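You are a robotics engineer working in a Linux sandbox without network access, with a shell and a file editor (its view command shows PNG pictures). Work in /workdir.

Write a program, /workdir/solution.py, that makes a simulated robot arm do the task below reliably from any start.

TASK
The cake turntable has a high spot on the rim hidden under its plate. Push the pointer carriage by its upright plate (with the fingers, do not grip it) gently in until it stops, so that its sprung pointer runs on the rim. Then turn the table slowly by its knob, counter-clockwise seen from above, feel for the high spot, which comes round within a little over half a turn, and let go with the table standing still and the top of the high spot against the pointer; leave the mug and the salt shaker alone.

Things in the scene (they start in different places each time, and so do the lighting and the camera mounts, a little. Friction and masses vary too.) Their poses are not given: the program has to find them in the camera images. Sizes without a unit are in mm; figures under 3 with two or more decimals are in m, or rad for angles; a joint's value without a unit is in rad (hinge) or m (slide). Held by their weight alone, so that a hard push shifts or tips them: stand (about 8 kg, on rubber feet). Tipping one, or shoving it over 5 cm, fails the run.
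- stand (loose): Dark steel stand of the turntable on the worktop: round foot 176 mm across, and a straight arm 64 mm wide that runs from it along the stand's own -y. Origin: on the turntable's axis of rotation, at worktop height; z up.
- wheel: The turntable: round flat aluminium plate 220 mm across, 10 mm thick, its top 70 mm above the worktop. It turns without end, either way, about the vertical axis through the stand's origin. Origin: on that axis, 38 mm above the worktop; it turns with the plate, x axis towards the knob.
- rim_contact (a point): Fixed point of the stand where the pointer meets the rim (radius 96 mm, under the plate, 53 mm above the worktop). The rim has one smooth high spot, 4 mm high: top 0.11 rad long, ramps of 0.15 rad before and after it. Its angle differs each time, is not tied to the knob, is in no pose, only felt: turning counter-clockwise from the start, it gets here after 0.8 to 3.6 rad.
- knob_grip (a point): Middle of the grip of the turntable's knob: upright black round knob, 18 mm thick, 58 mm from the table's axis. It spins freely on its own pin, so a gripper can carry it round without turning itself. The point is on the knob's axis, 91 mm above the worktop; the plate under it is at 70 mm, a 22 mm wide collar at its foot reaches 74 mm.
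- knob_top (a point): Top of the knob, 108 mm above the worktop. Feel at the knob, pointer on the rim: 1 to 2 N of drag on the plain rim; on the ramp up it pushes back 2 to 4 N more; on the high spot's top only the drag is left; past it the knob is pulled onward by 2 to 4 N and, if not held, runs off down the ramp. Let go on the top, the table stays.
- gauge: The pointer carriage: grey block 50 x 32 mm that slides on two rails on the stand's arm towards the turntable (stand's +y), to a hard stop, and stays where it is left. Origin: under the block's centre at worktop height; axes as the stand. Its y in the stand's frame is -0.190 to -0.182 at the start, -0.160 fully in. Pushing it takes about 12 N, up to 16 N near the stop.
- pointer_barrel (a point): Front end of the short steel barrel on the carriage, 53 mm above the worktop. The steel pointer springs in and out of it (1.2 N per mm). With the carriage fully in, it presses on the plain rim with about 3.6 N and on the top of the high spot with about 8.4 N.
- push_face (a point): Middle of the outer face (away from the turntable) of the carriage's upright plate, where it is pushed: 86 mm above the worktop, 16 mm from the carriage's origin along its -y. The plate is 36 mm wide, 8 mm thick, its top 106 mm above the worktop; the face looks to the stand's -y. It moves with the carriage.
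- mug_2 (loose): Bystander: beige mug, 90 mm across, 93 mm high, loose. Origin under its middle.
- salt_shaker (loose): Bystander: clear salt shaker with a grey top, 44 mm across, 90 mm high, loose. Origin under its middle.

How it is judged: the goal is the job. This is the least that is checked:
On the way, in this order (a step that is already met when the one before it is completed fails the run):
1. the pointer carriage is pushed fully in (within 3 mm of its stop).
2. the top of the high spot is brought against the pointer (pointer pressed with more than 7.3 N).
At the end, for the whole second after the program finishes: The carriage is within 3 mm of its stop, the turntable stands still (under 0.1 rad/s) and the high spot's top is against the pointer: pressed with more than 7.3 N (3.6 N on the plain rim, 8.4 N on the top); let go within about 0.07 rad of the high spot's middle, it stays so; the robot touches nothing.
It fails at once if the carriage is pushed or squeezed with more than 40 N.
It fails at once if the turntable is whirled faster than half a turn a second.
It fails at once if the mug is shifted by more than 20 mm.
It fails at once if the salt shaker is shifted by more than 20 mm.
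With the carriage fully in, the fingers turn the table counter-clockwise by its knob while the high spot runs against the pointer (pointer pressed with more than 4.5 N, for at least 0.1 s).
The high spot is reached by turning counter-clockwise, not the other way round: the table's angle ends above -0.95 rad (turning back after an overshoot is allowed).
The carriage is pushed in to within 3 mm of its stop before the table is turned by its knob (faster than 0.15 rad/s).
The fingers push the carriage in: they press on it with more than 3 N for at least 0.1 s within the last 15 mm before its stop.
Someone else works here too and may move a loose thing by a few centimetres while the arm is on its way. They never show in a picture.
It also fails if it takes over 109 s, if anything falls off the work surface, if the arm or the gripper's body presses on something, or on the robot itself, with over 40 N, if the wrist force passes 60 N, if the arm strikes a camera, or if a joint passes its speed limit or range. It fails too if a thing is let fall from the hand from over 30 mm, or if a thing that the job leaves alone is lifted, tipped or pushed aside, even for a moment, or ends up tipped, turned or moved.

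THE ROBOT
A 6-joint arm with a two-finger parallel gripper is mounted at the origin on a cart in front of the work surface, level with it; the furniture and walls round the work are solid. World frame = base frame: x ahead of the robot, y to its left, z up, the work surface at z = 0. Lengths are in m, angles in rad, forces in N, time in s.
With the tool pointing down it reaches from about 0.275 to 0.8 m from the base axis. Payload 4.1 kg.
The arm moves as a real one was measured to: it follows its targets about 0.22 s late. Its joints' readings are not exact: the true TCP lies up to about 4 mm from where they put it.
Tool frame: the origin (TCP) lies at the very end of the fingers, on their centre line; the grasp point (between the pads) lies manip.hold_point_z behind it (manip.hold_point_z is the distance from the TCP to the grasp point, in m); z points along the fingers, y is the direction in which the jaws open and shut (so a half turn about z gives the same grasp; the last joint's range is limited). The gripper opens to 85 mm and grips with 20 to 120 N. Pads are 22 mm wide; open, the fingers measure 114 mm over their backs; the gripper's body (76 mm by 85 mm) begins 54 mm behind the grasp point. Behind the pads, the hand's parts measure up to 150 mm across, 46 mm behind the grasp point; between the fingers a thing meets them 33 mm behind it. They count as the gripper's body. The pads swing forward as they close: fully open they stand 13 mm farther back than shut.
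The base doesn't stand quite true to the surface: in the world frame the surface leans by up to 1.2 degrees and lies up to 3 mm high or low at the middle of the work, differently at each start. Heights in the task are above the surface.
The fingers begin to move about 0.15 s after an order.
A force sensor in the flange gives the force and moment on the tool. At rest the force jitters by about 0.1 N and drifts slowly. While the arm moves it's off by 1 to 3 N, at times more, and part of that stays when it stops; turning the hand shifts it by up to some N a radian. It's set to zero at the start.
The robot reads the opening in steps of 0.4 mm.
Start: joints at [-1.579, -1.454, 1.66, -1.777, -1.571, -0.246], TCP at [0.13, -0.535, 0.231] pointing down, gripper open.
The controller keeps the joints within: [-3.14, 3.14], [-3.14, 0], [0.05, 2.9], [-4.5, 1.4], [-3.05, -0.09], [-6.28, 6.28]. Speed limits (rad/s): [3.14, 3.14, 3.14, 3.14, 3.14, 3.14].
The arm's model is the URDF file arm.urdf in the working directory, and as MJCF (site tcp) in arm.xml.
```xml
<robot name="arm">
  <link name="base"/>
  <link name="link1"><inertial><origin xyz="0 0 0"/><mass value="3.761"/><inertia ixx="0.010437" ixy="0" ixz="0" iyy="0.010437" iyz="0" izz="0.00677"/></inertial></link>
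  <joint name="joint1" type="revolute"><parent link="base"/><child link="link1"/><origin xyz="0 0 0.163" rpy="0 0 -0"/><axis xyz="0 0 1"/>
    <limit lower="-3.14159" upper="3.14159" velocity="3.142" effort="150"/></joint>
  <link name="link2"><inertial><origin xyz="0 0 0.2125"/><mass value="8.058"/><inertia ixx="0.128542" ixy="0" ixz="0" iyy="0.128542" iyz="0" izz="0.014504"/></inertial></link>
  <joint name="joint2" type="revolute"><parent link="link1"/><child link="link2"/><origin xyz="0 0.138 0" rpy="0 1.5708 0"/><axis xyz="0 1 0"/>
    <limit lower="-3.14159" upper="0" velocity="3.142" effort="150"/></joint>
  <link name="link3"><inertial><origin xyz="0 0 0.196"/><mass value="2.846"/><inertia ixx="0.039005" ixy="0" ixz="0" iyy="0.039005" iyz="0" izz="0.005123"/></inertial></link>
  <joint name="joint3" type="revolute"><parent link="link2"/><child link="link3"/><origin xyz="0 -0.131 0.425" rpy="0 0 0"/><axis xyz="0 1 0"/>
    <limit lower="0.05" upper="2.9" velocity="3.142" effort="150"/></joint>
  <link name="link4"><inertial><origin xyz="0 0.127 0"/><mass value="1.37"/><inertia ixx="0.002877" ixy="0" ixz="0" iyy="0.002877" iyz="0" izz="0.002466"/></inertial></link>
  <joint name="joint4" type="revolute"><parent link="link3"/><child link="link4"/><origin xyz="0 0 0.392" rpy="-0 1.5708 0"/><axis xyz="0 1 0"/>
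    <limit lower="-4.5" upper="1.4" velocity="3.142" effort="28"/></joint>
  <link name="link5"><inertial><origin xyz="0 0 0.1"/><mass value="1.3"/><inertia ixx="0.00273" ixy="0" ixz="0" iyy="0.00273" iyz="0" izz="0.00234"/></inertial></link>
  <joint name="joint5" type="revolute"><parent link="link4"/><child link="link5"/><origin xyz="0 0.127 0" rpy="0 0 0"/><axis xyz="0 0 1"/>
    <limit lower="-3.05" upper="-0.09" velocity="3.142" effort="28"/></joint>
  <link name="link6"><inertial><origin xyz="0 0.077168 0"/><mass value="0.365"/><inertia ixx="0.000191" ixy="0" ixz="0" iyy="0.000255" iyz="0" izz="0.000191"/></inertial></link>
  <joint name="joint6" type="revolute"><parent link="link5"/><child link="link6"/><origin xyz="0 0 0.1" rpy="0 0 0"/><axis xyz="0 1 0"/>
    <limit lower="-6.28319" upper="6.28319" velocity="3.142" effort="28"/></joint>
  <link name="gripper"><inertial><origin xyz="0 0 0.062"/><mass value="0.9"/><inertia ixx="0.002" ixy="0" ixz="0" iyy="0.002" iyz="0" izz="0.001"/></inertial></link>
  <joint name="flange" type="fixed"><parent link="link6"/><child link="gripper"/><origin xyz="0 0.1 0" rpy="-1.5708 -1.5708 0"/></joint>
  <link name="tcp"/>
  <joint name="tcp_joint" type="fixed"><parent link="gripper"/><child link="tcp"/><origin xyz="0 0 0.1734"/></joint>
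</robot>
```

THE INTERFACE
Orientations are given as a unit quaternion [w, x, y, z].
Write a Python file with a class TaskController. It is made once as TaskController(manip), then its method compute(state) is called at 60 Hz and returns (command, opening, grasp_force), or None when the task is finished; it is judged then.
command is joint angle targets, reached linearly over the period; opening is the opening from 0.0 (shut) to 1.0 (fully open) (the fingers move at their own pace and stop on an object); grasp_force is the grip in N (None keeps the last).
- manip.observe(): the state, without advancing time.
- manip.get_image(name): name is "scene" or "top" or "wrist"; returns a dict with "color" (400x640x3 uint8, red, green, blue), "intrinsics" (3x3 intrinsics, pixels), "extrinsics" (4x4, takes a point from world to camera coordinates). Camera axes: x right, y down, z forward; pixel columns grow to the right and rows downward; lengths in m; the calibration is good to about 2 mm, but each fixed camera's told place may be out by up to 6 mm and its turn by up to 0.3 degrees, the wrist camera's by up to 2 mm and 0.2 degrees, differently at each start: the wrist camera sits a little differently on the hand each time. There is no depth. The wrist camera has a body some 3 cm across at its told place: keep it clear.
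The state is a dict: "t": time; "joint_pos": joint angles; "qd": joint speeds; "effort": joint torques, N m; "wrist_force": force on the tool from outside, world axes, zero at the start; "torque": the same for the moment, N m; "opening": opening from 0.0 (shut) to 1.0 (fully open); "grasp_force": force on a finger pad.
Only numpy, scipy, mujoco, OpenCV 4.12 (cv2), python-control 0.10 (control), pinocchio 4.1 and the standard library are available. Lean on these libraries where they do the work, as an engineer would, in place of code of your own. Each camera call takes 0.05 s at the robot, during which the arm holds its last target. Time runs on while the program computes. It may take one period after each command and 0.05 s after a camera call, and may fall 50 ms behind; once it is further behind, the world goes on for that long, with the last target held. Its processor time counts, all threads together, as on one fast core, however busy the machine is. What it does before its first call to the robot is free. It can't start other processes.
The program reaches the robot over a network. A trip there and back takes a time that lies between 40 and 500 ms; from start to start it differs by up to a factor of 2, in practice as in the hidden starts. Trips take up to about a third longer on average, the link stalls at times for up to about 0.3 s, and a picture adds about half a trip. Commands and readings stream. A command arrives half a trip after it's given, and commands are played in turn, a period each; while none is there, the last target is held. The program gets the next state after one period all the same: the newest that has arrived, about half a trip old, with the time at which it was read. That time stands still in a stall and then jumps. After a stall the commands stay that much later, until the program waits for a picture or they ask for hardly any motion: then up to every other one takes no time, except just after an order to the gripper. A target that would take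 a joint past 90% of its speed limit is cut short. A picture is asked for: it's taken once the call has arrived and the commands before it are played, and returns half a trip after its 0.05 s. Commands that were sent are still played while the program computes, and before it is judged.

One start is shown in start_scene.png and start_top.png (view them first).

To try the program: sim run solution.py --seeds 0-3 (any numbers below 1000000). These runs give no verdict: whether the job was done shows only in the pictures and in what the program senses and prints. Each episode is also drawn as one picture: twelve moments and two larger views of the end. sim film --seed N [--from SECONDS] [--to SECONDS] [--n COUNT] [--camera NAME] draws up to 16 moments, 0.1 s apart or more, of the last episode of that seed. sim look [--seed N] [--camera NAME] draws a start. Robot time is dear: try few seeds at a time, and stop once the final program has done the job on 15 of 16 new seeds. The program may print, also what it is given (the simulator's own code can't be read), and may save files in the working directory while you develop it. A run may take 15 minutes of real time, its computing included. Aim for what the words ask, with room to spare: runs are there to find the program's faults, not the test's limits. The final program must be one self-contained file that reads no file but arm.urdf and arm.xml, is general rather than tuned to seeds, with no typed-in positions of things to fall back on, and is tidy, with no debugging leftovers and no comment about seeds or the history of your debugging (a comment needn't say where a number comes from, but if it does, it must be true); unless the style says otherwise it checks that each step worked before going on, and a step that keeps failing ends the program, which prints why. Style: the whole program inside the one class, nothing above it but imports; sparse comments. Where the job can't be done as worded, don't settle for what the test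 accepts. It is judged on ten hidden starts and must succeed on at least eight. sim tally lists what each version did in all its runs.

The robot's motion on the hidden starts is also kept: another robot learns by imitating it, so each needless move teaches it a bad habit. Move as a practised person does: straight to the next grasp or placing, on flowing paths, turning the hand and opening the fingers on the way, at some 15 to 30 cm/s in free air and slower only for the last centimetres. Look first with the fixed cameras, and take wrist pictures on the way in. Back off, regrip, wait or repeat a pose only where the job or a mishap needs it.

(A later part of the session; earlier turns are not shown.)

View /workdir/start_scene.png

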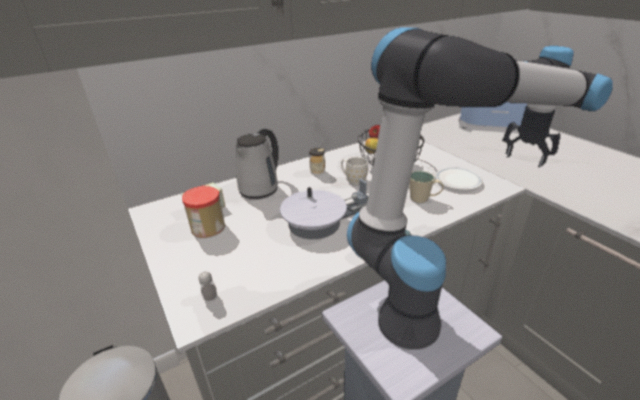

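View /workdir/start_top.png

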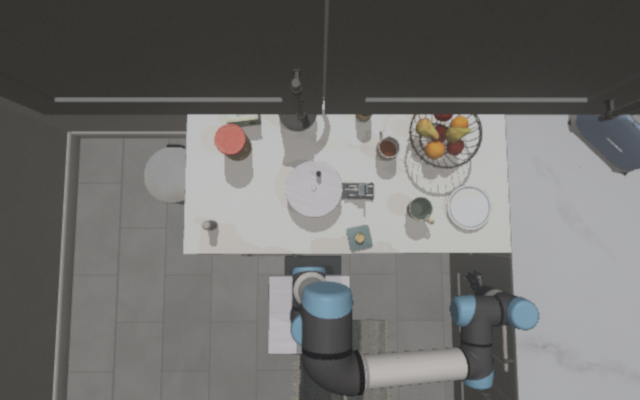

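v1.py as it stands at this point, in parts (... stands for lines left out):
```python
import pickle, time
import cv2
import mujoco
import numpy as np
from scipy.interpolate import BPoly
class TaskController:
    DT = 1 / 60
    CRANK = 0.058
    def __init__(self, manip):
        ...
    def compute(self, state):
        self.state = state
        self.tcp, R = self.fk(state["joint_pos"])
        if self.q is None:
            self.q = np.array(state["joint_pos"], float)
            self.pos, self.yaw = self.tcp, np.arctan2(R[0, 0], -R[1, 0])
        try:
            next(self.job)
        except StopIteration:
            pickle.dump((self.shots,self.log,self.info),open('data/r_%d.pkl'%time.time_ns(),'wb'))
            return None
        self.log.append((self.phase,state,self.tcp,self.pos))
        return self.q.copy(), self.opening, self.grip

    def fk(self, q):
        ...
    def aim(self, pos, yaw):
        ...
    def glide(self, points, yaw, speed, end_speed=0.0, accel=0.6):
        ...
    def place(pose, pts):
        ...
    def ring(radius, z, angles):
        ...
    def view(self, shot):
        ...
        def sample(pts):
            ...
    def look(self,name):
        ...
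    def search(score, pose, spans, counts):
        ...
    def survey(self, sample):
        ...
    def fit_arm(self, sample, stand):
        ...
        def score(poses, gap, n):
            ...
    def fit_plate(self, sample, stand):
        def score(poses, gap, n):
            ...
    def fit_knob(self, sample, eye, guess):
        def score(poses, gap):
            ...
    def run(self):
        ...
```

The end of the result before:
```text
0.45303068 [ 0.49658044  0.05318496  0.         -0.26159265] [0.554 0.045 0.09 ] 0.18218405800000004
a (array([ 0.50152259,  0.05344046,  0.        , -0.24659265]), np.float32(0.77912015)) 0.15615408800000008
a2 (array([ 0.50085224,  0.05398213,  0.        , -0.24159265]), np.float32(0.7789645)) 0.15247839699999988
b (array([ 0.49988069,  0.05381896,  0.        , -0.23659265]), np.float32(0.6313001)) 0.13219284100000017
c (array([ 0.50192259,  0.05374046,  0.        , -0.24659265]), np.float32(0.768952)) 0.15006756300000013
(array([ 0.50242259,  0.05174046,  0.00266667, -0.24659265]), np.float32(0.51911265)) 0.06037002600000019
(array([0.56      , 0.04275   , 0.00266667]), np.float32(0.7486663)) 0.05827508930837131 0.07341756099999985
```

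```bash
cd /workdir; sim run v1.py --seeds 0-0; cat > plot.py <<'E'
import pickle,glob,sys,numpy as np
import matplotlib; matplotlib.use('Agg'); import matplotlib.pyplot as plt
shots,log,info=pickle.load(open(sorted(glob.glob('data/r_*'))[int(sys.argv[1])],'rb'))
ph=np.array([l[0] for l in log]);g=lambda k:np.array([l[1][k] for l in log]);t=g('t');F=g('wrist_force');M=g('torque')
p=np.array([l[2] for l in log]);c=np.array([l[3] for l in log])
st=info['stand'];ah=np.array([-np.sin(st[3]),np.cos(st[3]),0])
f,a=plt.subplots(4,2,figsize=(20,14));a=a.ravel()
a[0].plot(t,F);a[1].plot(t[1:],np.linalg.norm(np.diff(p,axis=0),axis=1)*60);a[1].plot(t,g('opening')*.3)
m=ph=='push';a[2].plot(t[m],-F[m]@ah);a[3].plot((p[m]-st[:3])@ah*1e3,-F[m]@ah,'.-');a[3].plot((c[m]-st[:3])@ah*1e3,-F[m]@ah)
m=ph=='turn';r=(p[m]-info['c']);an=np.unwrap(np.arctan2(r[:,1],r[:,0]));R=np.c_[np.cos(an),np.sin(an),0*an];Tn=np.c_[-R[:,1],R[:,0],0*an]
f=F[m]-info['zero'];an-=info['a0']
a[4].plot(an,-(f*Tn).sum(1));mm=M[m]-M[np.argmax(m)-75:np.argmax(m)-65].mean(0);fm=np.c_[-mm[:,1],mm[:,0],0*an]/0.16;a[4].plot(an,-(fm*Tn).sum(1))
a[5].plot(an,(f*R).sum(1));a[5].plot(an,f[:,2]);a[6].plot(an,(np.linalg.norm(r[:,:2],axis=1)-.058)*1e3);a[6].plot(an,r[:,2]*1e3);a[6].plot(an,(np.linalg.norm((c[m]-info['c'])[:,:2],axis=1)-.058)*1e3)
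a[7].plot(t,g('grasp_force'));a[7].plot(t,g('opening')*85)
for x in a:x.grid()
plt.tight_layout();plt.savefig('m.png')
E
python plot.py -1
```

View /workdir/m.png

```text
seed 0: ran (34.48 s)
  peaks (forces smoothed over 0.04 s; joint_speed as a share of its limit): {'wrist_N': 27.96, 'joint_speed': 0.36}
  printed:
    top 0.4435588 [ 0.4990989   0.0146143   0.         -0.32159265] 0.37999999999999756
    arm [ 0.49272041  0.02061019  0.         -0.28659265] 0.80483925
    hub [ 0.49372041  0.01861019  0.00416667 -0.28659265] 0.43527967 knob [0.55096757 0.02026994 0.00416667] 0.80584073 0.057271216183980254
    [ 0.00105579 -0.00061787 -0.00032113]
seed 0 drawn, picture: /workdir/pics/film_3_0.png
1 run
```

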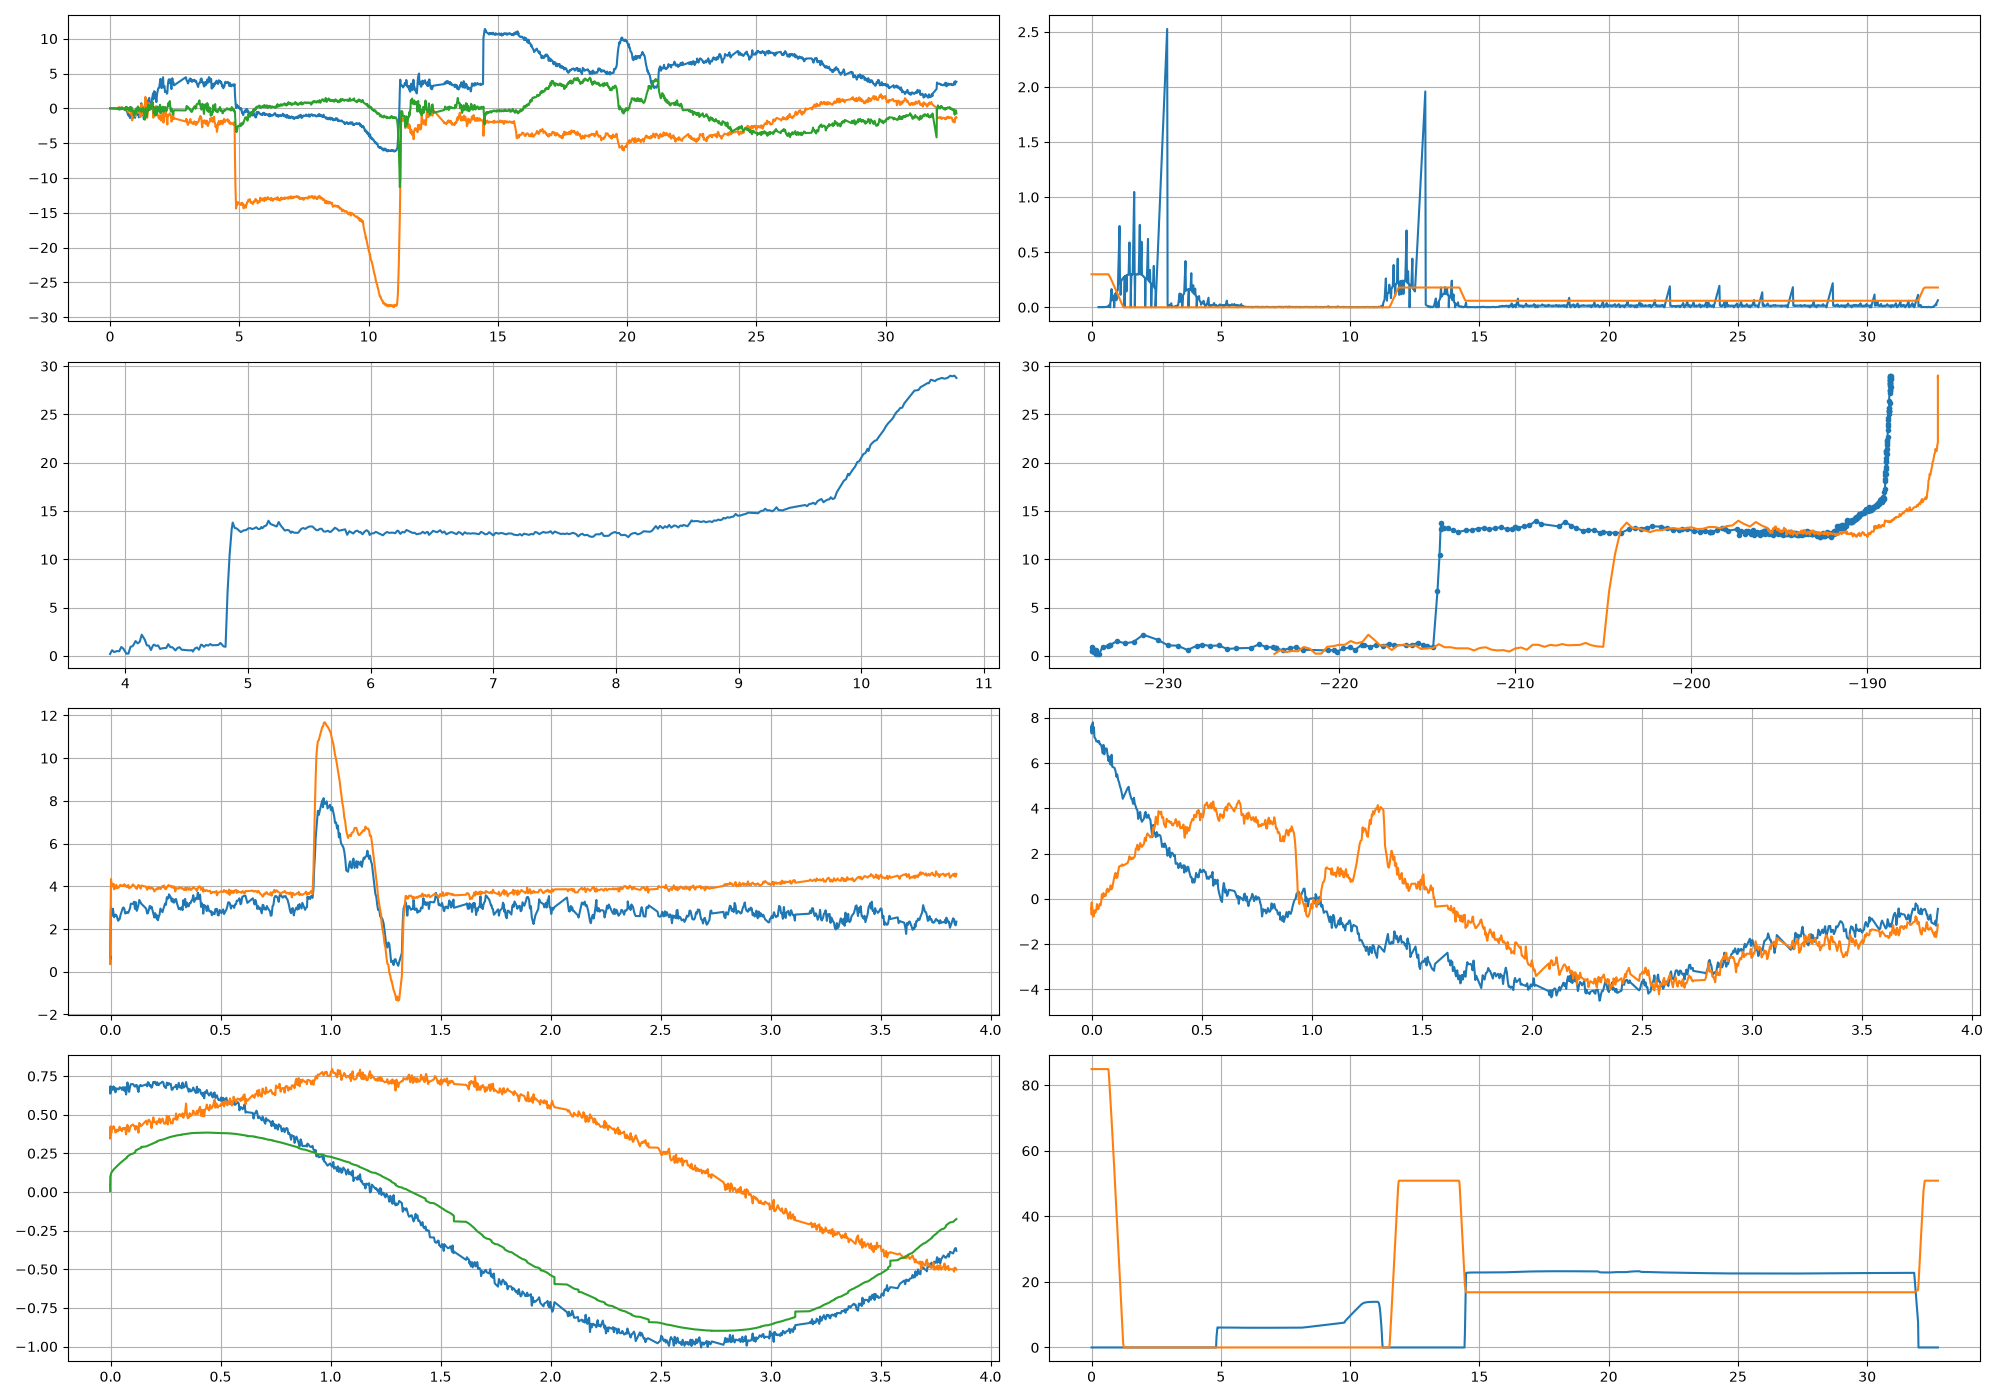

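```bash
cd /workdir; cat > solution.py <<'E'
import cv2
import mujoco
import numpy as np
from scipy.interpolate import BPoly


class TaskController:
    """Pushes the pointer carriage in, then turns the table until its high spot is felt at the pointer.

    The steps are generators that yield once per control period. A pose is (x, y, z, yaw).
    """

    DT = 1 / 60
    TRIES = 3
    CRANK = 0.058               # knob to the table's axis
    ARM_END = -0.241            # stand y of the end of its arm
    STOP_Y = -0.187             # stand y of the TCP with the carriage pushed fully in
    PUSH_Z, GRIP_Z, CLEAR_Z = 0.080, 0.083, 0.150
    RAMP, TO_MIDDLE = 0.15, 0.205
    LEVER = 0.16                # force sensor to where the pads hold the knob
    AJAR = 0.6

    def __init__(self, manip):
        self.manip = manip
        self.model = mujoco.MjModel.from_xml_path("arm.xml")
        self.data = mujoco.MjData(self.model)
        self.q = None
        self.opening = 1.0
        self.job = self.run()

    def compute(self, state):
        self.state = state
        self.tcp, rot = self.fk(state["joint_pos"])
        if self.q is None:
            self.q = np.array(state["joint_pos"], float)
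            self.pos, self.yaw = self.tcp, np.arctan2(rot[0, 0], -rot[1, 0])
        try:
            next(self.job)
        except StopIteration:
            return None
        except RuntimeError as error:
            print(f"Giving up: {error}")
            return None
        return self.q.copy(), self.opening, 20.0

    # The job

    def run(self):
        self.survey(self.look("top"))
        yield from self.seat_carriage()
        yield from self.set_high_spot()
        print("Done: the high spot stands against the pointer.")

    def seat_carriage(self):
        height = 0.17
        path = [self.at(0, -0.28, 0.22)]
        for _ in range(self.TRIES):
            yield from self.glide(path + [self.at(0, -0.232, height)], 0.3)
            if not self.find_arm(self.look("wrist")):
                fault, path, height = "the stand's arm is not seen", [], height + 0.05
                continue
            self.opening = 0.0
            yield from self.glide([self.at(0, -0.234, 0.11), self.at(0, -0.236, self.PUSH_Z),
                                   self.at(0, -0.232, self.PUSH_Z), self.at(0, -0.223, self.PUSH_Z)], 0.2, 0.025)
            fault = yield from self.push()
            if not fault:
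                return
            yield from self.glide([self.pos - 0.015 * self.ahead(), self.pos - 0.015 * self.ahead() + [0, 0, 0.05]], 0.15)
            self.opening, path = 1.0, []
        raise RuntimeError(fault)

    def push(self):
        """Slides the carriage until the force climbs well over its friction. Returns the fault, if any."""
        ahead, y, speed = self.ahead(), -0.223, 0.025
        zero, sliding = self.state["wrist_force"], []
        while y < self.STOP_Y + 0.012:
            force = (zero - self.state["wrist_force"]) @ ahead
            reached = (self.tcp - self.stand[:3]) @ ahead
            if force > 5 and reached < self.STOP_Y - 0.007:
                sliding.append(force)
            friction = np.median(sliding) if len(sliding) > 10 else 14.0
            if force > min(friction + 8, 26):
                return None if reached > self.STOP_Y - 0.008 else "the carriage is blocked short of its stop"
            # The arm gives about 10 N per mm of lead, so near the stop the lead bounds the force despite the delay.
            limit = max(self.STOP_Y - 0.004, reached + 0.0028)
            speed = np.clip((limit - y) / 0.1, 0.0006, 0.025)
            y += speed * self.DT
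            self.aim(self.at(0, y, self.PUSH_Z), self.yaw)
            yield
        return "the carriage's stop is not felt"

    def set_high_spot(self):
        back = self.pos - 0.02 * self.ahead()
        path = [back, back + [0, 0, 0.1], self.pos + [0, 0, 0.08]]
        for _ in range(self.TRIES):
            for _ in self.glide(path + [self.knob - 0.02 * self.ahead() + [0, 0, self.CLEAR_Z]], 0.25):
                if self.pos[2] > 0.11:
                    self.opening = self.AJAR
                yield
            path = []
            if self.find_table(self.look("wrist")):
                break
        else:
            raise RuntimeError("the plate and its knob are not seen")

        turned = False
        for _ in range(self.TRIES):
            if (yield from self.grip()):
                if turned:
                    yield from self.turn_to(self.angle - 0.7)
                found = yield from self.feel()
                turned = True
                yield from self.let_go()
                if not found:
                    raise RuntimeError("no high spot is felt on the rim")
                left = self.knob
                if self.find_table(self.look("wrist")) and np.linalg.norm((self.knob - left)[:2]) < 0.005:
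                    return
                fault = "the table does not stay where it is let go"
            else:
                fault = "the knob is not in the fingers"
                yield from self.let_go()
                self.find_table(self.look("wrist"))
        raise RuntimeError(fault)

    def grip(self):
        yield from self.glide([self.knob + [0, 0, z] for z in (0.135, 0.12, self.GRIP_Z)], 0.18)
        self.opening = 0.0
        self.zero = self.state["wrist_force"]
        self.angle = np.arctan2(*(self.knob - self.stand[:3])[1::-1])
        self.centre = self.pos - self.CRANK * self.radial(self.angle)
        self.rate = 0.0
        for _ in range(150):
            if self.state["grasp_force"] > 10:
                return 0.013 < self.state["opening"] * 0.085 < 0.023
            if self.state["grasp_force"] == 0 and self.state["opening"] > 0.35:
                self.zero = 0.8 * self.zero + 0.2 * self.state["wrist_force"]
            yield
        return False

    def feel(self):
        """Turns counter-clockwise and stops on the middle of the high spot. Returns whether it was found."""
        start, goal, trace = self.angle, None, []
        while self.angle < start + 4.0 + 2 * np.pi:
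            now = self.felt_angle()
            # The moment about the sensor shows the drag with far less noise than the force does.
            trace.append((now, -self.state["torque"] @ self.radial(now) / self.LEVER))
            angles, drags = np.array(trace[-400:]).T
            if goal is None:
                before = drags[(angles > max(now - 0.15, start + 0.1)) & (angles < now - 0.04)]
                if now > start + 0.3 and len(before) and drags[-3:].min() > np.median(before) + 1.5:
                    plain = np.median(before)
                    foot = angles[np.flatnonzero(drags < plain + 0.75)[-1]]
                    goal = foot + self.TO_MIDDLE
            elif now > goal - 0.012:
                peak, top = drags[angles > foot].max(), np.median(drags[angles > foot + self.RAMP])
                if peak > top + 1.0 and top > plain - 1.0:
                    yield from self.turn_to(goal)
                    return True
                start, goal = now, None
            # The target never leads the reading by more than the way from the ramp's foot to the middle.
            self.crank(now + 0.19 if goal is None else goal)
            yield
        return False

    def turn_to(self, goal):
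        for _ in range(600):
            if abs(self.felt_angle() - goal) < 0.015 and abs(self.angle - goal) < 0.002:
                return
            self.crank(goal)
            yield
        raise RuntimeError("the table does not follow the hand")

    def crank(self, goal):
        """One period along the knob's circle, yielding to the forces across it."""
        force = self.state["wrist_force"] - self.zero
        if np.linalg.norm(force) > 35:
            raise RuntimeError("the table is jammed")
        outward = self.radial(self.felt_angle())
        self.centre = self.centre + 7e-5 * self.DT * (outward * (force @ outward) + [0, 0, force[2]])
        wanted = np.clip((goal - self.angle) / 0.1, -0.3, 0.3)
        self.rate += np.clip(wanted - self.rate, -3 * self.DT, 3 * self.DT)
        self.angle += self.rate * self.DT
        self.aim(self.centre + self.CRANK * self.radial(self.angle), self.yaw)

    def felt_angle(self):
        x, y, _ = self.tcp - self.centre
        return self.angle + (np.arctan2(y, x) - self.angle + np.pi) % (2 * np.pi) - np.pi

    def let_go(self):
        self.opening = self.AJAR
        self.knob = self.stand[:3] + self.CRANK * self.radial(self.angle)
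        for _ in range(150):
            yield
            if self.state["opening"] > 0.25 and self.state["grasp_force"] < 1:
                break
        else:
            raise RuntimeError("the fingers do not open")
        yield from self.glide([self.pos + [0, 0, self.CLEAR_Z - self.GRIP_Z]], 0.2)

    # Motion

    def fk(self, q):
        self.data.qpos[:] = q
        mujoco.mj_kinematics(self.model, self.data)
        return self.data.site("tcp").xpos.copy(), self.data.site("tcp").xmat.reshape(3, 3).copy()

    def aim(self, pos, yaw):
        """Fingers down; at the stand's yaw the jaws lie along its x and the camera on its -y side."""
        c, s = np.cos(yaw), np.sin(yaw)
        goal = np.array([[s, -c, 0], [-c, -s, 0], [0, 0, -1]])
        jac = np.zeros((6, 6))
        for _ in range(3):
            here, rot = self.fk(self.q)
            mujoco.mj_comPos(self.model, self.data)
            mujoco.mj_jacSite(self.model, self.data, jac[:3], jac[3:], self.model.site("tcp").id)
            self.q = self.q + np.linalg.solve(jac, np.r_[pos - here, cv2.Rodrigues(goal @ rot.T)[0].ravel()])
        self.pos, self.yaw = np.array(pos, float), yaw

    def glide(self, points, speed, end_speed=0.0, accel=0.7):
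        """Follows a Bezier curve through free air, turning the hand to the stand's yaw on the way."""
        curve = BPoly(np.array([self.pos, *points])[:, None], [0, 1])
        u = np.linspace(0, 1, 200)
        arc = np.r_[0, np.cumsum(np.linalg.norm(np.diff(curve(u), axis=0), axis=1))]
        yaw, done, v = self.yaw, 0.0, 0.0
        while done < arc[-1]:
            if np.linalg.norm(self.state["wrist_force"]) > 45:
                raise RuntimeError("the hand has run into something")
            v = min(speed, v + accel * self.DT, np.sqrt(end_speed**2 + accel * (arc[-1] - done)))
            done = min(arc[-1], done + v * self.DT)
            share = done / arc[-1]
            self.aim(curve(np.interp(done, arc, u)), yaw + (self.stand[3] - yaw) * share**2 * (3 - 2 * share))
            yield

    # Geometry

    def at(self, x, y, z):
        return self.place(self.stand, [[x, y, z]])[0].astype(float)

    def ahead(self):
        return self.radial(self.stand[3] + np.pi / 2)

    @staticmethod
    def radial(angle):
        return np.array([np.cos(angle), np.sin(angle), 0.0])

    @staticmethod
    def ring(radius, z, angles):
        return np.c_[radius * np.cos(angles), radius * np.sin(angles), np.full(len(angles), z)]

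    @staticmethod
    def place(poses, points):
        poses, points = np.asarray(poses, np.float32), np.asarray(points, np.float32)
        x, y, z, yaw = (poses[..., i, None] for i in range(4))
        c, s = np.cos(yaw), np.sin(yaw)
        px, py, pz = points.T
        return np.stack([x + c * px - s * py, y + s * px + c * py, z + pz], -1)

    # Vision

    def look(self, camera):
        """Takes a picture. Returns a function that gives the log brightness at world points, and the camera's place."""
        shot = self.manip.get_image(camera)
        projection = shot["intrinsics"] @ shot["extrinsics"][:3]
        grey = cv2.cvtColor(shot["color"].astype(np.float32), cv2.COLOR_RGB2GRAY)
        shade = np.log(cv2.GaussianBlur(grey, (0, 0), 0.7) + 10)

        def sample(points):
            pixels = cv2.perspectiveTransform(points.astype(np.float32), projection)
            return cv2.remap(shade, pixels, None, cv2.INTER_LINEAR, borderMode=cv2.BORDER_REPLICATE)

        return sample, np.linalg.inv(shot["extrinsics"])[:3, 3]

    @staticmethod
    def search(score, pose, spans, counts):
        axes = [p + np.linspace(-s, s, n) for p, s, n in zip(pose, spans, counts)]
        poses = np.stack(np.meshgrid(*axes), -1).reshape(-1, 4)
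        scores = score(poses)
        return poses[scores.argmax()], scores.max()

    def survey(self, view):
        """Rough stand and knob from above: a dark dot on an even disc, with a dark bar sticking out from under it."""
        sample, _ = view
        grid = np.stack(np.meshgrid(np.arange(0.2, 0.8, 0.003), np.arange(-0.6, 0.6, 0.003), [0.09]), -1)[:, :, 0]
        flat = sample(grid)
        dot = cv2.erode(flat, cv2.circle(np.zeros((19, 19), np.uint8), (9, 9), 8, 1)) - flat
        peaks = (dot == cv2.dilate(dot, np.ones((9, 9)))) & (dot > 0.1)
        along, across = np.linspace(-0.135, -0.225, 5), (-0.02, 0, 0.02)
        bar, beside = ([[x, y, 0.015] for x in (-half, half) for y in along] + [[x, end, 0.015] for x in across]
                       for half, end in ((0.027, self.ARM_END + 0.007), (0.045, self.ARM_END - 0.018)))
        disc = self.ring(0.098, 0.07, np.arange(16) * np.pi / 8)
        yaws = np.arange(-np.pi, np.pi, 0.06)
        best = 0.0
        for knob in grid[peaks][np.argsort(-dot[peaks])[:6]] * [1, 1, 0]:
            hubs = knob + self.ring(self.CRANK, 0, np.arange(0, 2 * np.pi, 0.1))
            poses = np.c_[np.repeat(hubs, len(yaws), 0), np.tile(yaws, len(hubs))]
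            dark, light, plate = (sample(self.place(poses, points)) for points in (bar, beside, disc))
            score = np.minimum(light.mean(1), plate.mean(1)) - dark.mean(1) - 2 * plate.std(1)
            if score.max() > best:
                best, self.stand, self.knob = score.max(), poses[score.argmax()], knob
        if best < 0.1:
            raise RuntimeError("the turntable is not seen from above")

    def find_arm(self, view):
        """Fits the outline of the stand's arm, which may have been moved since it was last seen."""
        sample, _ = view
        pivot = 0.2

        def score(poses, gap, n):
            ys, xs = np.linspace(-0.218, -0.14, n) + pivot, np.linspace(-0.024, 0.024, n)
            edges = [([[side * 0.032, y, 0.012] for y in ys], [side * gap, 0, 0]) for side in (-1, 1)]
            edges.append(([[x, self.ARM_END + pivot, 0.01] for x in xs], [0, -gap, 0]))
            steps = [np.tanh(2 * (sample(self.place(poses, np.add(edge, out)))
                                  - sample(self.place(poses, np.subtract(edge, out))))).mean(1) for edge, out in edges]
            return (np.mean(steps, 0) + np.min(steps, 0)) / 2

        pose = np.r_[self.at(0, -pivot, 0), self.stand[3]]
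        pose, _ = self.search(lambda p: score(p, 0.003, 6), pose, (0.068, 0.068, 0, 0.35), (35, 35, 1, 15))
        pose, _ = self.search(lambda p: score(p, 0.0015, 16), pose, (0.004, 0.004, 0, 0.06), (9, 9, 1, 9))
        pose, fit = self.search(lambda p: score(p, 0.0008, 32), pose, (0.0012, 0.0012, 0, 0.02), (9, 9, 1, 9))
        if fit < 0.35:
            return False
        stand = np.r_[self.place(pose, [[0, pivot, 0]])[0], pose[3]]
        self.knob = self.place(np.r_[stand[:3], stand[3] - self.stand[3]], [self.knob - self.stand[:3]])[0].astype(float)
        self.stand = stand
        return True

    def find_table(self, view):
        """Fits the plate's edge, for the axis and its height, and then the knob's outline."""
        sample, eye = view

        def plate_score(poses, gap, n):
            angles = np.arange(n) * 2 * np.pi / n
            inner, outer = (sample(self.place(poses, self.ring(0.1095 + d, 0.069, angles))) for d in (-gap, gap))
            return np.tanh(10 * np.abs(outer - inner)).mean(1)

        def knob_score(poses, gap):
            arc = np.linspace(-1.1, 1.1, 7)
            flanks = np.array([[0, side, z] for side in (-1, 1) for z in np.linspace(0.08, 0.1, 5)])
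            inner, outer = (sample(self.place(poses, np.r_[flanks * [1, 0.009 + d, 1], self.ring(0.0085 + d, 0.107, arc),
                                                           self.ring(-0.0087 - d, 0.075, arc)])) for d in (-gap, gap))
            return np.tanh(2 * (outer - inner)).mean(1)

        def facing(point):
            return np.r_[point[:2], stand[2], np.arctan2(point[1] - eye[1], point[0] - eye[0])]

        stand, _ = self.search(lambda p: plate_score(p, 0.0012, 60), self.stand, (0.015, 0.015, 0.009, 0), (21, 21, 7, 1))
        stand, _ = self.search(lambda p: plate_score(p, 0.0006, 180), stand, (0.002, 0.002, 0.003, 0), (9, 9, 9, 1))
        knob, _ = self.search(lambda p: knob_score(p, 0.002), facing(self.knob), (0.036, 0.036, 0, 0), (49, 49, 1, 1))
        knob, fit = self.search(lambda p: knob_score(p, 0.0007), facing(knob), (0.003, 0.003, 0, 0), (25, 25, 1, 1))
        if fit < 0.4 or abs(np.linalg.norm((knob - stand)[:2]) - self.CRANK) > 0.004:
            return False
        self.stand, self.knob = stand, knob[:3]
        return True
E
cat > wrap.txt <<'E'

import pickle, time
Base = TaskController
class Spy:
    def __init__(s, m, shots): s.m, s.shots = m, shots
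    def get_image(s, n):
        r = s.m.get_image(n); s.shots.append(r); return r
class TaskController(Base):
    def __init__(s, m):
        s.shots, s.log, s.info, s.phase, s.fits = [], [], {}, '', []
        super().__init__(Spy(m, s.shots))
    def compute(s, st):
        r = super().compute(st)
        s.log.append((s.phase, st, s.tcp, s.pos))
        if r is None:
            f='data/r_%d.pkl' % time.time_ns(); print(f)
            pickle.dump((s.shots, s.log, s.info), open(f, 'wb'))
        return r
    def search(s, *a):
        r = Base.search(*a); s.fits.append(round(float(r[1]), 2)); return r
    def rep(s, n, old, r):
        print(n, r, 't=%.1f' % s.state['t'], s.stand.round(4), 'shift', ((s.stand - old) * 1e3).round(1), 'r=%.1f' % (1e3 * np.linalg.norm((s.knob - s.stand[:3])[:2])), s.fits); s.fits = []
        return r
    def find_arm(s, v):
        old = s.stand; r = s.rep('arm', old, super().find_arm(v)); s.info['stand'] = s.stand; return r
    def find_table(s, v):
        old, k = s.stand, s.knob; r = s.rep('table', old, super().find_table(v)); print('   knob shift', ((s.knob - k) * 1e3).round(1)); return r
    def push(s):
        s.phase = 'push'; t = s.state['t']; r = yield from super().push(); s.phase = ''
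        print('push', r, 'stop %.1f' % (1e3 * (s.tcp - s.stand[:3]) @ s.ahead()), 'took %.1f' % (s.state['t'] - t)); return r
    def feel(s):
        s.phase = 'turn'; s.info.update(c=s.centre, zero=s.zero, a0=s.angle); r = yield from super().feel(); s.phase = ''
        s.info['end'] = s.angle - s.info['a0']
        print('feel', r, 'turned %.3f' % s.info['end'], 'centre', ((s.centre - s.info['c']) * 1e3).round(1)); return r
E
cat solution.py wrap.txt > dev.py
cat > plot2.py <<'E'
import pickle,glob,sys,numpy as np
import matplotlib; matplotlib.use('Agg'); import matplotlib.pyplot as plt
fs=sorted(glob.glob('data/r_*'))[-int(sys.argv[1]):]
fig,A=plt.subplots(len(fs),4,figsize=(20,2.6*len(fs)),squeeze=False)
for a,fn in zip(A,fs):
    shots,log,info=pickle.load(open(fn,'rb'))
    ph=np.array([l[0] for l in log]);g=lambda k:np.array([l[1][k] for l in log]);t=g('t');F=g('wrist_force');M=g('torque')
    p=np.array([l[2] for l in log])
    st=info['stand'];ah=np.array([-np.sin(st[3]),np.cos(st[3]),0])
    a[0].plot(t,F)
    m=np.convolve(ph=='push',np.ones(40))[:len(ph)]>0;a[1].plot((p[m]-st[:3])@ah*1e3,-F[m]@ah,'.-',ms=2)
    m=ph=='turn'
    if m.any():
        r=(p[m]-info['c']);an=np.unwrap(np.arctan2(r[:,1],r[:,0]));R=np.c_[np.cos(an),np.sin(an),0*an];Tn=np.c_[-R[:,1],R[:,0],0*an]
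        f=F[m]-info['zero'];an-=info['a0'];an-=2*np.pi*np.round(an[0]/2/np.pi)
        for x in a[2:]: x.plot(an,-(f*Tn).sum(1));x.plot(an,-(M[m]*R).sum(1)/.16)
        a[3].set_xlim(an[-1]-.35,an[-1]+.05)
    for x in a:x.grid()
plt.tight_layout();plt.savefig('m.png')
E
python - <<'E'
import pickle,glob,numpy as np
shots,log,info=pickle.load(open(sorted(glob.glob('data/r_*'))[-1],'rb'))
for tt in (4.5,7,10.7,15.2,19,19.8):
    s=[l[1] for l in log if abs(l[1]['t']-tt)<.1]; print(tt,np.mean([x['wrist_force'] for x in s],0).round(2),np.mean([x['torque'] for x in s],0).round(3),s[0]['grasp_force'])
print([l[1]['grasp_force'] for l in log if 14<l[1]['t']<14.3])
E
```

```text
4.5 [ 3.58 -1.76 -0.17] [-0.066 -0.13  -0.001] 0.0
7 [ -1.3  -12.83   0.66] [-2.808  1.036  0.024] 6.01085253059864
10.7 [ -6.02 -28.24  -1.26] [-6.582  2.265  0.042] 13.741354197263718
15.2 [10.65 -1.95 -0.33] [-0.08  -1.955  0.003] 22.882913887078757
19 [ 5.47 -4.22  3.33] [-0.586 -0.455  0.004] 23.237301550107077
19.8 [ 9.85 -5.71 -0.41] [-1.04  -1.689  0.014] 22.9100951559667
[0.0, 0.0, 0.0, 0.0, 0.0, 0.0, 0.0, 0.0, 0.0, 0.0, 0.0, 0.0, 0.0, 0.0, 0.0, 0.0, 0.0, 0.0]
```

```bash
cd /workdir; sed -i 's/    LEVER = 0.16  .*/    LEVER = 0.255               # moment read per newton at the knob/; s/np.median(before) + 1.5/np.median(before) + 1.1/; s/plain + 0.75/plain + 0.55/; s/peak > top + 1.0 and top > plain - 1.0/peak > top + 0.7 and top > plain - 0.7/' solution.py; sed -i 's#/\.16)#/.255)#' plot2.py; cat solution.py wrap.txt > dev.py; sim run dev.py --seeds 1-3; python plot2.py 3
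```

View /workdir/m.png

```text
seed 1: ran (22.44 s)
  peaks (forces smoothed over 0.04 s; joint_speed as a share of its limit): {'wrist_N': 26.86, 'joint_speed': 0.2}
  printed:
    arm True t=2.8 [0.4901 0.1139 0.     0.2734] shift [ 3.  -5.7  0.  -5. ] r=58.0 [0.84, 0.83, 0.68]
    push None stop -186.5 took 3.9
    table True t=9.2 [0.4916 0.1134 0.0015 0.2734] shift [ 1.5 -0.5  1.5  0. ] r=58.6 [0.68, 0.62, 0.94, 0.66]
       knob shift [2.  1.  1.5]
    feel True turned 2.522 centre [-0.5 -0.5  1.5]
    table True t=20.8 [0.4906 0.1144 0.     0.2734] shift [-1.   1.  -1.5  0. ] r=57.1 [0.57, 0.54, 0.92, 0.74]
       knob shift [ 0.5  1.8 -1.5]
    Done: the high spot stands against the pointer.
    data/r_1799215917135111293.pkl
seed 2: ran (9.05 s)
  peaks (forces smoothed over 0.04 s; joint_speed as a share of its limit): {'wrist_N': 44.37, 'joint_speed': 0.34}; upsets: ['stand was moved 19 mm at 7.5 s']
  printed:
    arm True t=2.4 [ 0.4798  0.0234  0.     -0.2366] shift [-5.8  0.5  0.  25. ] r=58.0 [0.86, 0.89, 0.75]
    push None stop -188.0 took 3.9
    Giving up: the hand has run into something
    data/r_1799215877062138982.pkl
seed 3: ran (23.57 s)
  peaks (forces smoothed over 0.04 s; joint_speed as a share of its limit): {'wrist_N': 27.34, 'joint_speed': 0.25}; upsets: ['stand was moved 25 mm at 2.6 s']
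  printed:
    arm True t=2.4 [0.4626 0.0336 0.     0.0584] shift [-15.   20.8   0.   20. ] r=58.0 [0.91, 0.87, 0.73]
    push None stop -185.0 took 4.2
    table True t=9.2 [ 0.4621  0.0336 -0.003   0.0584] shift [-0.5  0.  -3.   0. ] r=56.8 [0.6, 0.54, 0.98, 0.89]
       knob shift [ 0.8  6.7 -3. ]
    feel True turned 2.686 centre [ 2.8  2.9 -1.1]
    table True t=21.9 [0.4641 0.0346 0.0007 0.0584] shift [2.  1.  3.7 0. ] r=58.6 [0.53, 0.51, 0.96, 0.73]
       knob shift [0.8 0.5 3.7]
    Done: the high spot stands against the pointer.
    data/r_1799215919140440746.pkl
seed 1 drawn, picture: /workdir/pics/film_6_1.png
seed 2 drawn, picture: /workdir/pics/film_6_2.png
seed 3 drawn, picture: /workdir/pics/film_6_3.png
3 run
```

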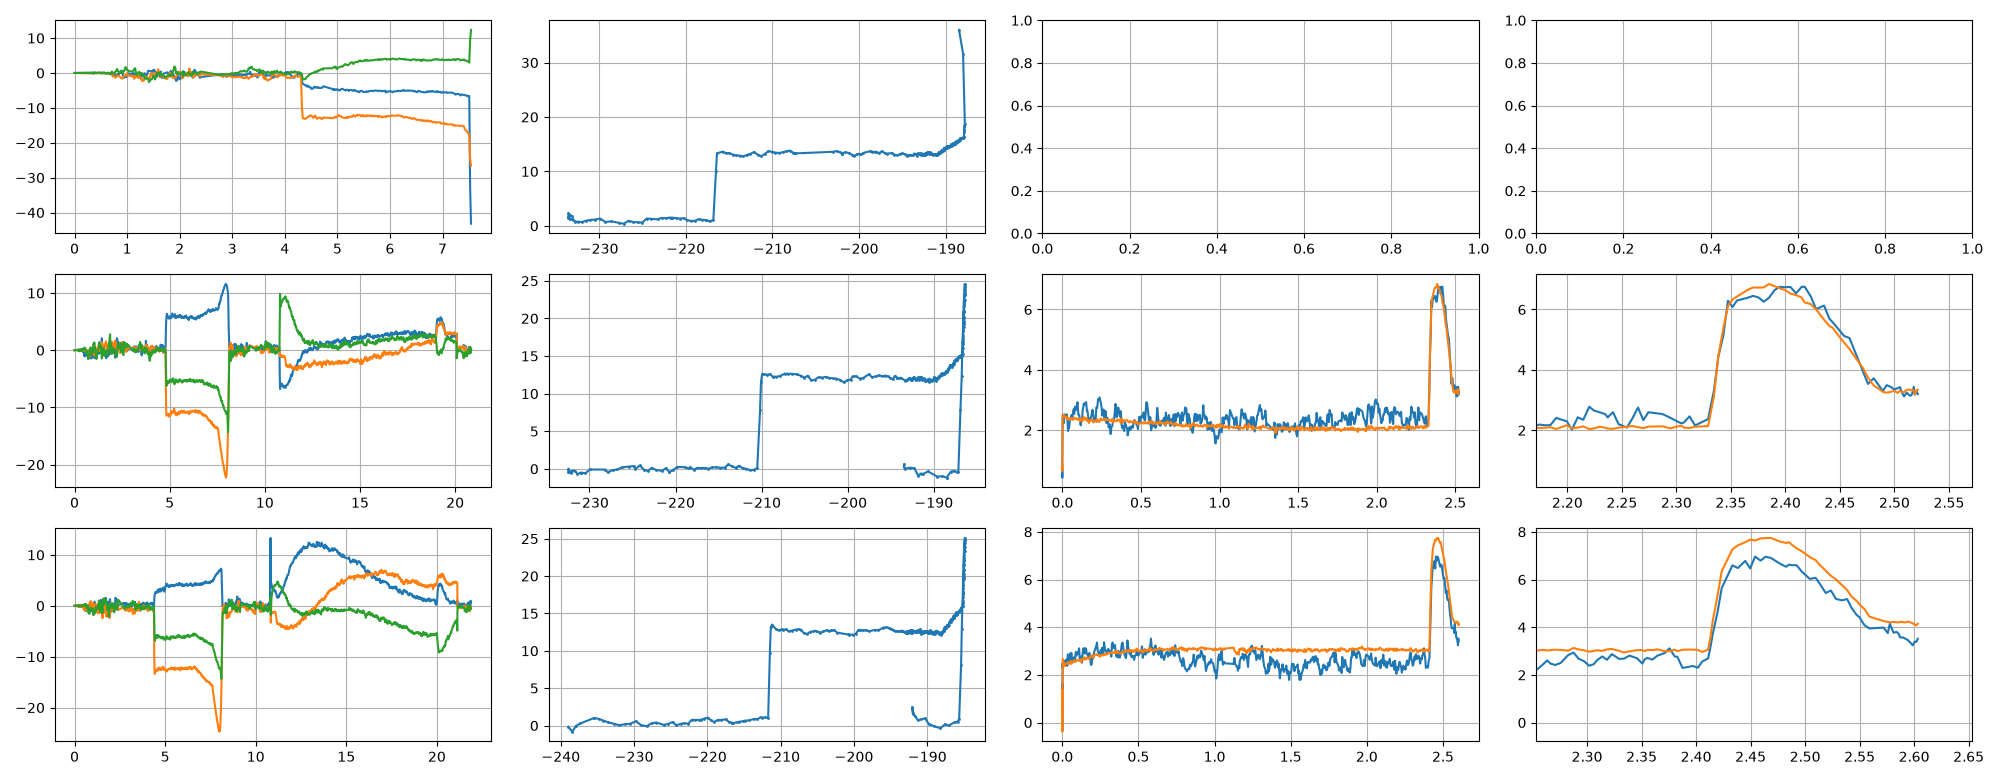

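```bash
cd /workdir; python - <<'E'
import pickle,glob,numpy as np
np.set_printoptions(suppress=True,linewidth=200)
shots,log,info=pickle.load(open('data/r_1799215877062138982.pkl','rb'))
st=info['stand']
for l in log[-100:-25:6]+log[-25:]: print(l[0],round(l[1]['t'],3),l[1]['wrist_force'].round(1),((l[2]-st[:3])*1e3).round(1),((l[3]-st[:3])*1e3).round(1),round(l[1]['grasp_force'],1))
E
sim film --seed 2 --from 7.2 --to 8.3 --n 12 --camera wrist
```

View /workdir/pics/film_6_2.png

```text
push 5.892 [ -5.2 -12.6   4.1] [ -44.8 -186.6   80.4] [ -44.4 -184.1   80. ] 6.0
push 5.983 [ -5.3 -12.4   4. ] [ -44.7 -186.4   80.4] [ -44.3 -183.8   80. ] 6.0
push 6.05 [ -5.5 -12.2   4.1] [ -44.7 -186.1   80.4] [ -44.3 -183.6   80. ] 6.0
push 6.175 [ -5.1 -12.2   4.2] [ -44.6 -185.8   80.5] [ -44.2 -183.2   80. ] 6.0
push 6.275 [ -5.  -12.7   3.8] [ -44.5 -185.5   80.5] [ -44.1 -183.    80. ] 6.1
push 6.392 [ -5.1 -12.9   3.7] [ -44.4 -185.2   80.5] [ -44.  -182.7   80. ] 6.3
push 6.483 [ -5.2 -13.1   3.8] [ -44.4 -185.    80.5] [ -44.  -182.4   80. ] 6.4
push 6.592 [ -5.4 -13.4   3.8] [ -44.3 -184.7   80.5] [ -43.9 -182.1   80. ] 6.5
push 6.692 [ -5.5 -13.7   3.6] [ -44.2 -184.4   80.5] [ -43.8 -181.9   80. ] 6.7
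push 6.792 [ -5.3 -13.8   3.6] [ -44.2 -184.2   80.5] [ -43.8 -181.6   80. ] 6.8
push 6.892 [ -5.2 -14.2   3.9] [ -44.1 -183.9   80.5] [ -43.7 -181.3   80. ] 7.0
push 6.992 [ -5.7 -14.5   3.9] [ -44.1 -183.6   80.5] [ -43.7 -181.1   80. ] 7.1
push 7.058 [ -5.5 -14.6   3.8] [ -44.  -183.5   80.5] [ -43.6 -180.9   80. ] 7.2
push 7.108 [ -5.7 -14.8   3.9] [ -44.  -183.4   80.5] [ -43.6 -180.8   80. ] 7.2
push 7.125 [ -5.6 -14.8   3.8] [ -44.  -183.3   80.5] [ -43.6 -180.7   80. ] 7.3
push 7.175 [ -5.7 -14.7   3.7] [ -43.9 -183.3   80.5] [ -43.6 -180.7   80. ] 7.3
push 7.192 [ -5.6 -14.9   3.9] [ -44.  -183.2   80.5] [ -43.6 -180.7   80. ] 7.3
push 7.208 [ -5.9 -14.9   3.9] [ -43.9 -183.1   80.5] [ -43.5 -180.6   80. ] 7.3
push 7.208 [ -5.9 -14.9   3.9] [ -43.9 -183.1   80.5] [ -43.5 -180.6   80. ] 7.3
push 7.217 [ -5.9 -14.8   3.8] [ -43.9 -183.2   80.5] [ -43.5 -180.5   80. ] 7.4
push 7.233 [ -6.  -15.2   3.9] [ -43.9 -183.1   80.5] [ -43.5 -180.5   80. ] 7.4
push 7.25 [ -6.2 -15.1   3.6] [ -43.9 -183.1   80.5] [ -43.5 -180.5   80. ] 7.4
push 7.267 [ -6.1 -15.1   4. ] [ -43.9 -183.    80.5] [ -43.5 -180.4   80. ] 7.4
push 7.308 [ -6.  -15.1   4. ] [ -43.9 -182.9   80.5] [ -43.5 -180.4   80. ] 7.5
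push 7.325 [ -6.2 -15.2   3.8] [ -43.9 -182.9   80.5] [ -43.5 -180.3   80. ] 7.5
push 7.342 [ -6.5 -15.1   3.6] [ -43.9 -182.9   80.5] [ -43.5 -180.3   80. ] 7.5
push 7.358 [ -6.2 -15.1   3.8] [ -43.9 -182.8   80.5] [ -43.5 -180.3   80. ] 7.5
push 7.375 [ -6.2 -15.1   3.7] [ -43.8 -182.8   80.5] [ -43.5 -180.2   80. ] 7.6
push 7.392 [ -6.3 -15.2   3.7] [ -43.8 -182.7   80.5] [ -43.4 -180.2   80. ] 7.6
push 7.408 [ -6.3 -15.4   3.9] [ -43.8 -182.7   80.5] [ -43.4 -180.1   80. ] 7.8
push 7.425 [ -6.4 -16.1   3.6] [ -43.8 -182.7   80.5] [ -43.4 -180.1   80. ] 8.0
push 7.442 [ -6.4 -16.5   3.6] [ -43.8 -182.7   80.5] [ -43.4 -180.1   80. ] 8.2
push 7.458 [ -6.4 -16.6   3.4] [ -43.8 -182.7   80.6] [ -43.4 -180.    80. ] 8.4
push 7.475 [ -6.7 -17.1   3.4] [ -43.8 -182.7   80.5] [ -43.4 -180.    80. ] 8.5
push 7.492 [ -6.6 -17.3   3.3] [ -43.8 -182.7   80.5] [ -43.4 -180.    80. ] 8.7
push 7.508 [ -6.6 -17.7   2.9] [ -43.8 -182.6   80.5] [ -43.4 -180.    80. ] 8.8
 7.525 [-32.9 -24.6   9.4] [ -44.1 -182.8   80.5] [ -43.4 -180.2   80. ] 20.0
 7.542 [-43.2 -26.6  12.3] [ -45.  -183.    80.2] [ -43.4 -180.2   80. ] 17.4
picture: /workdir/pics/part_0_2.png
```

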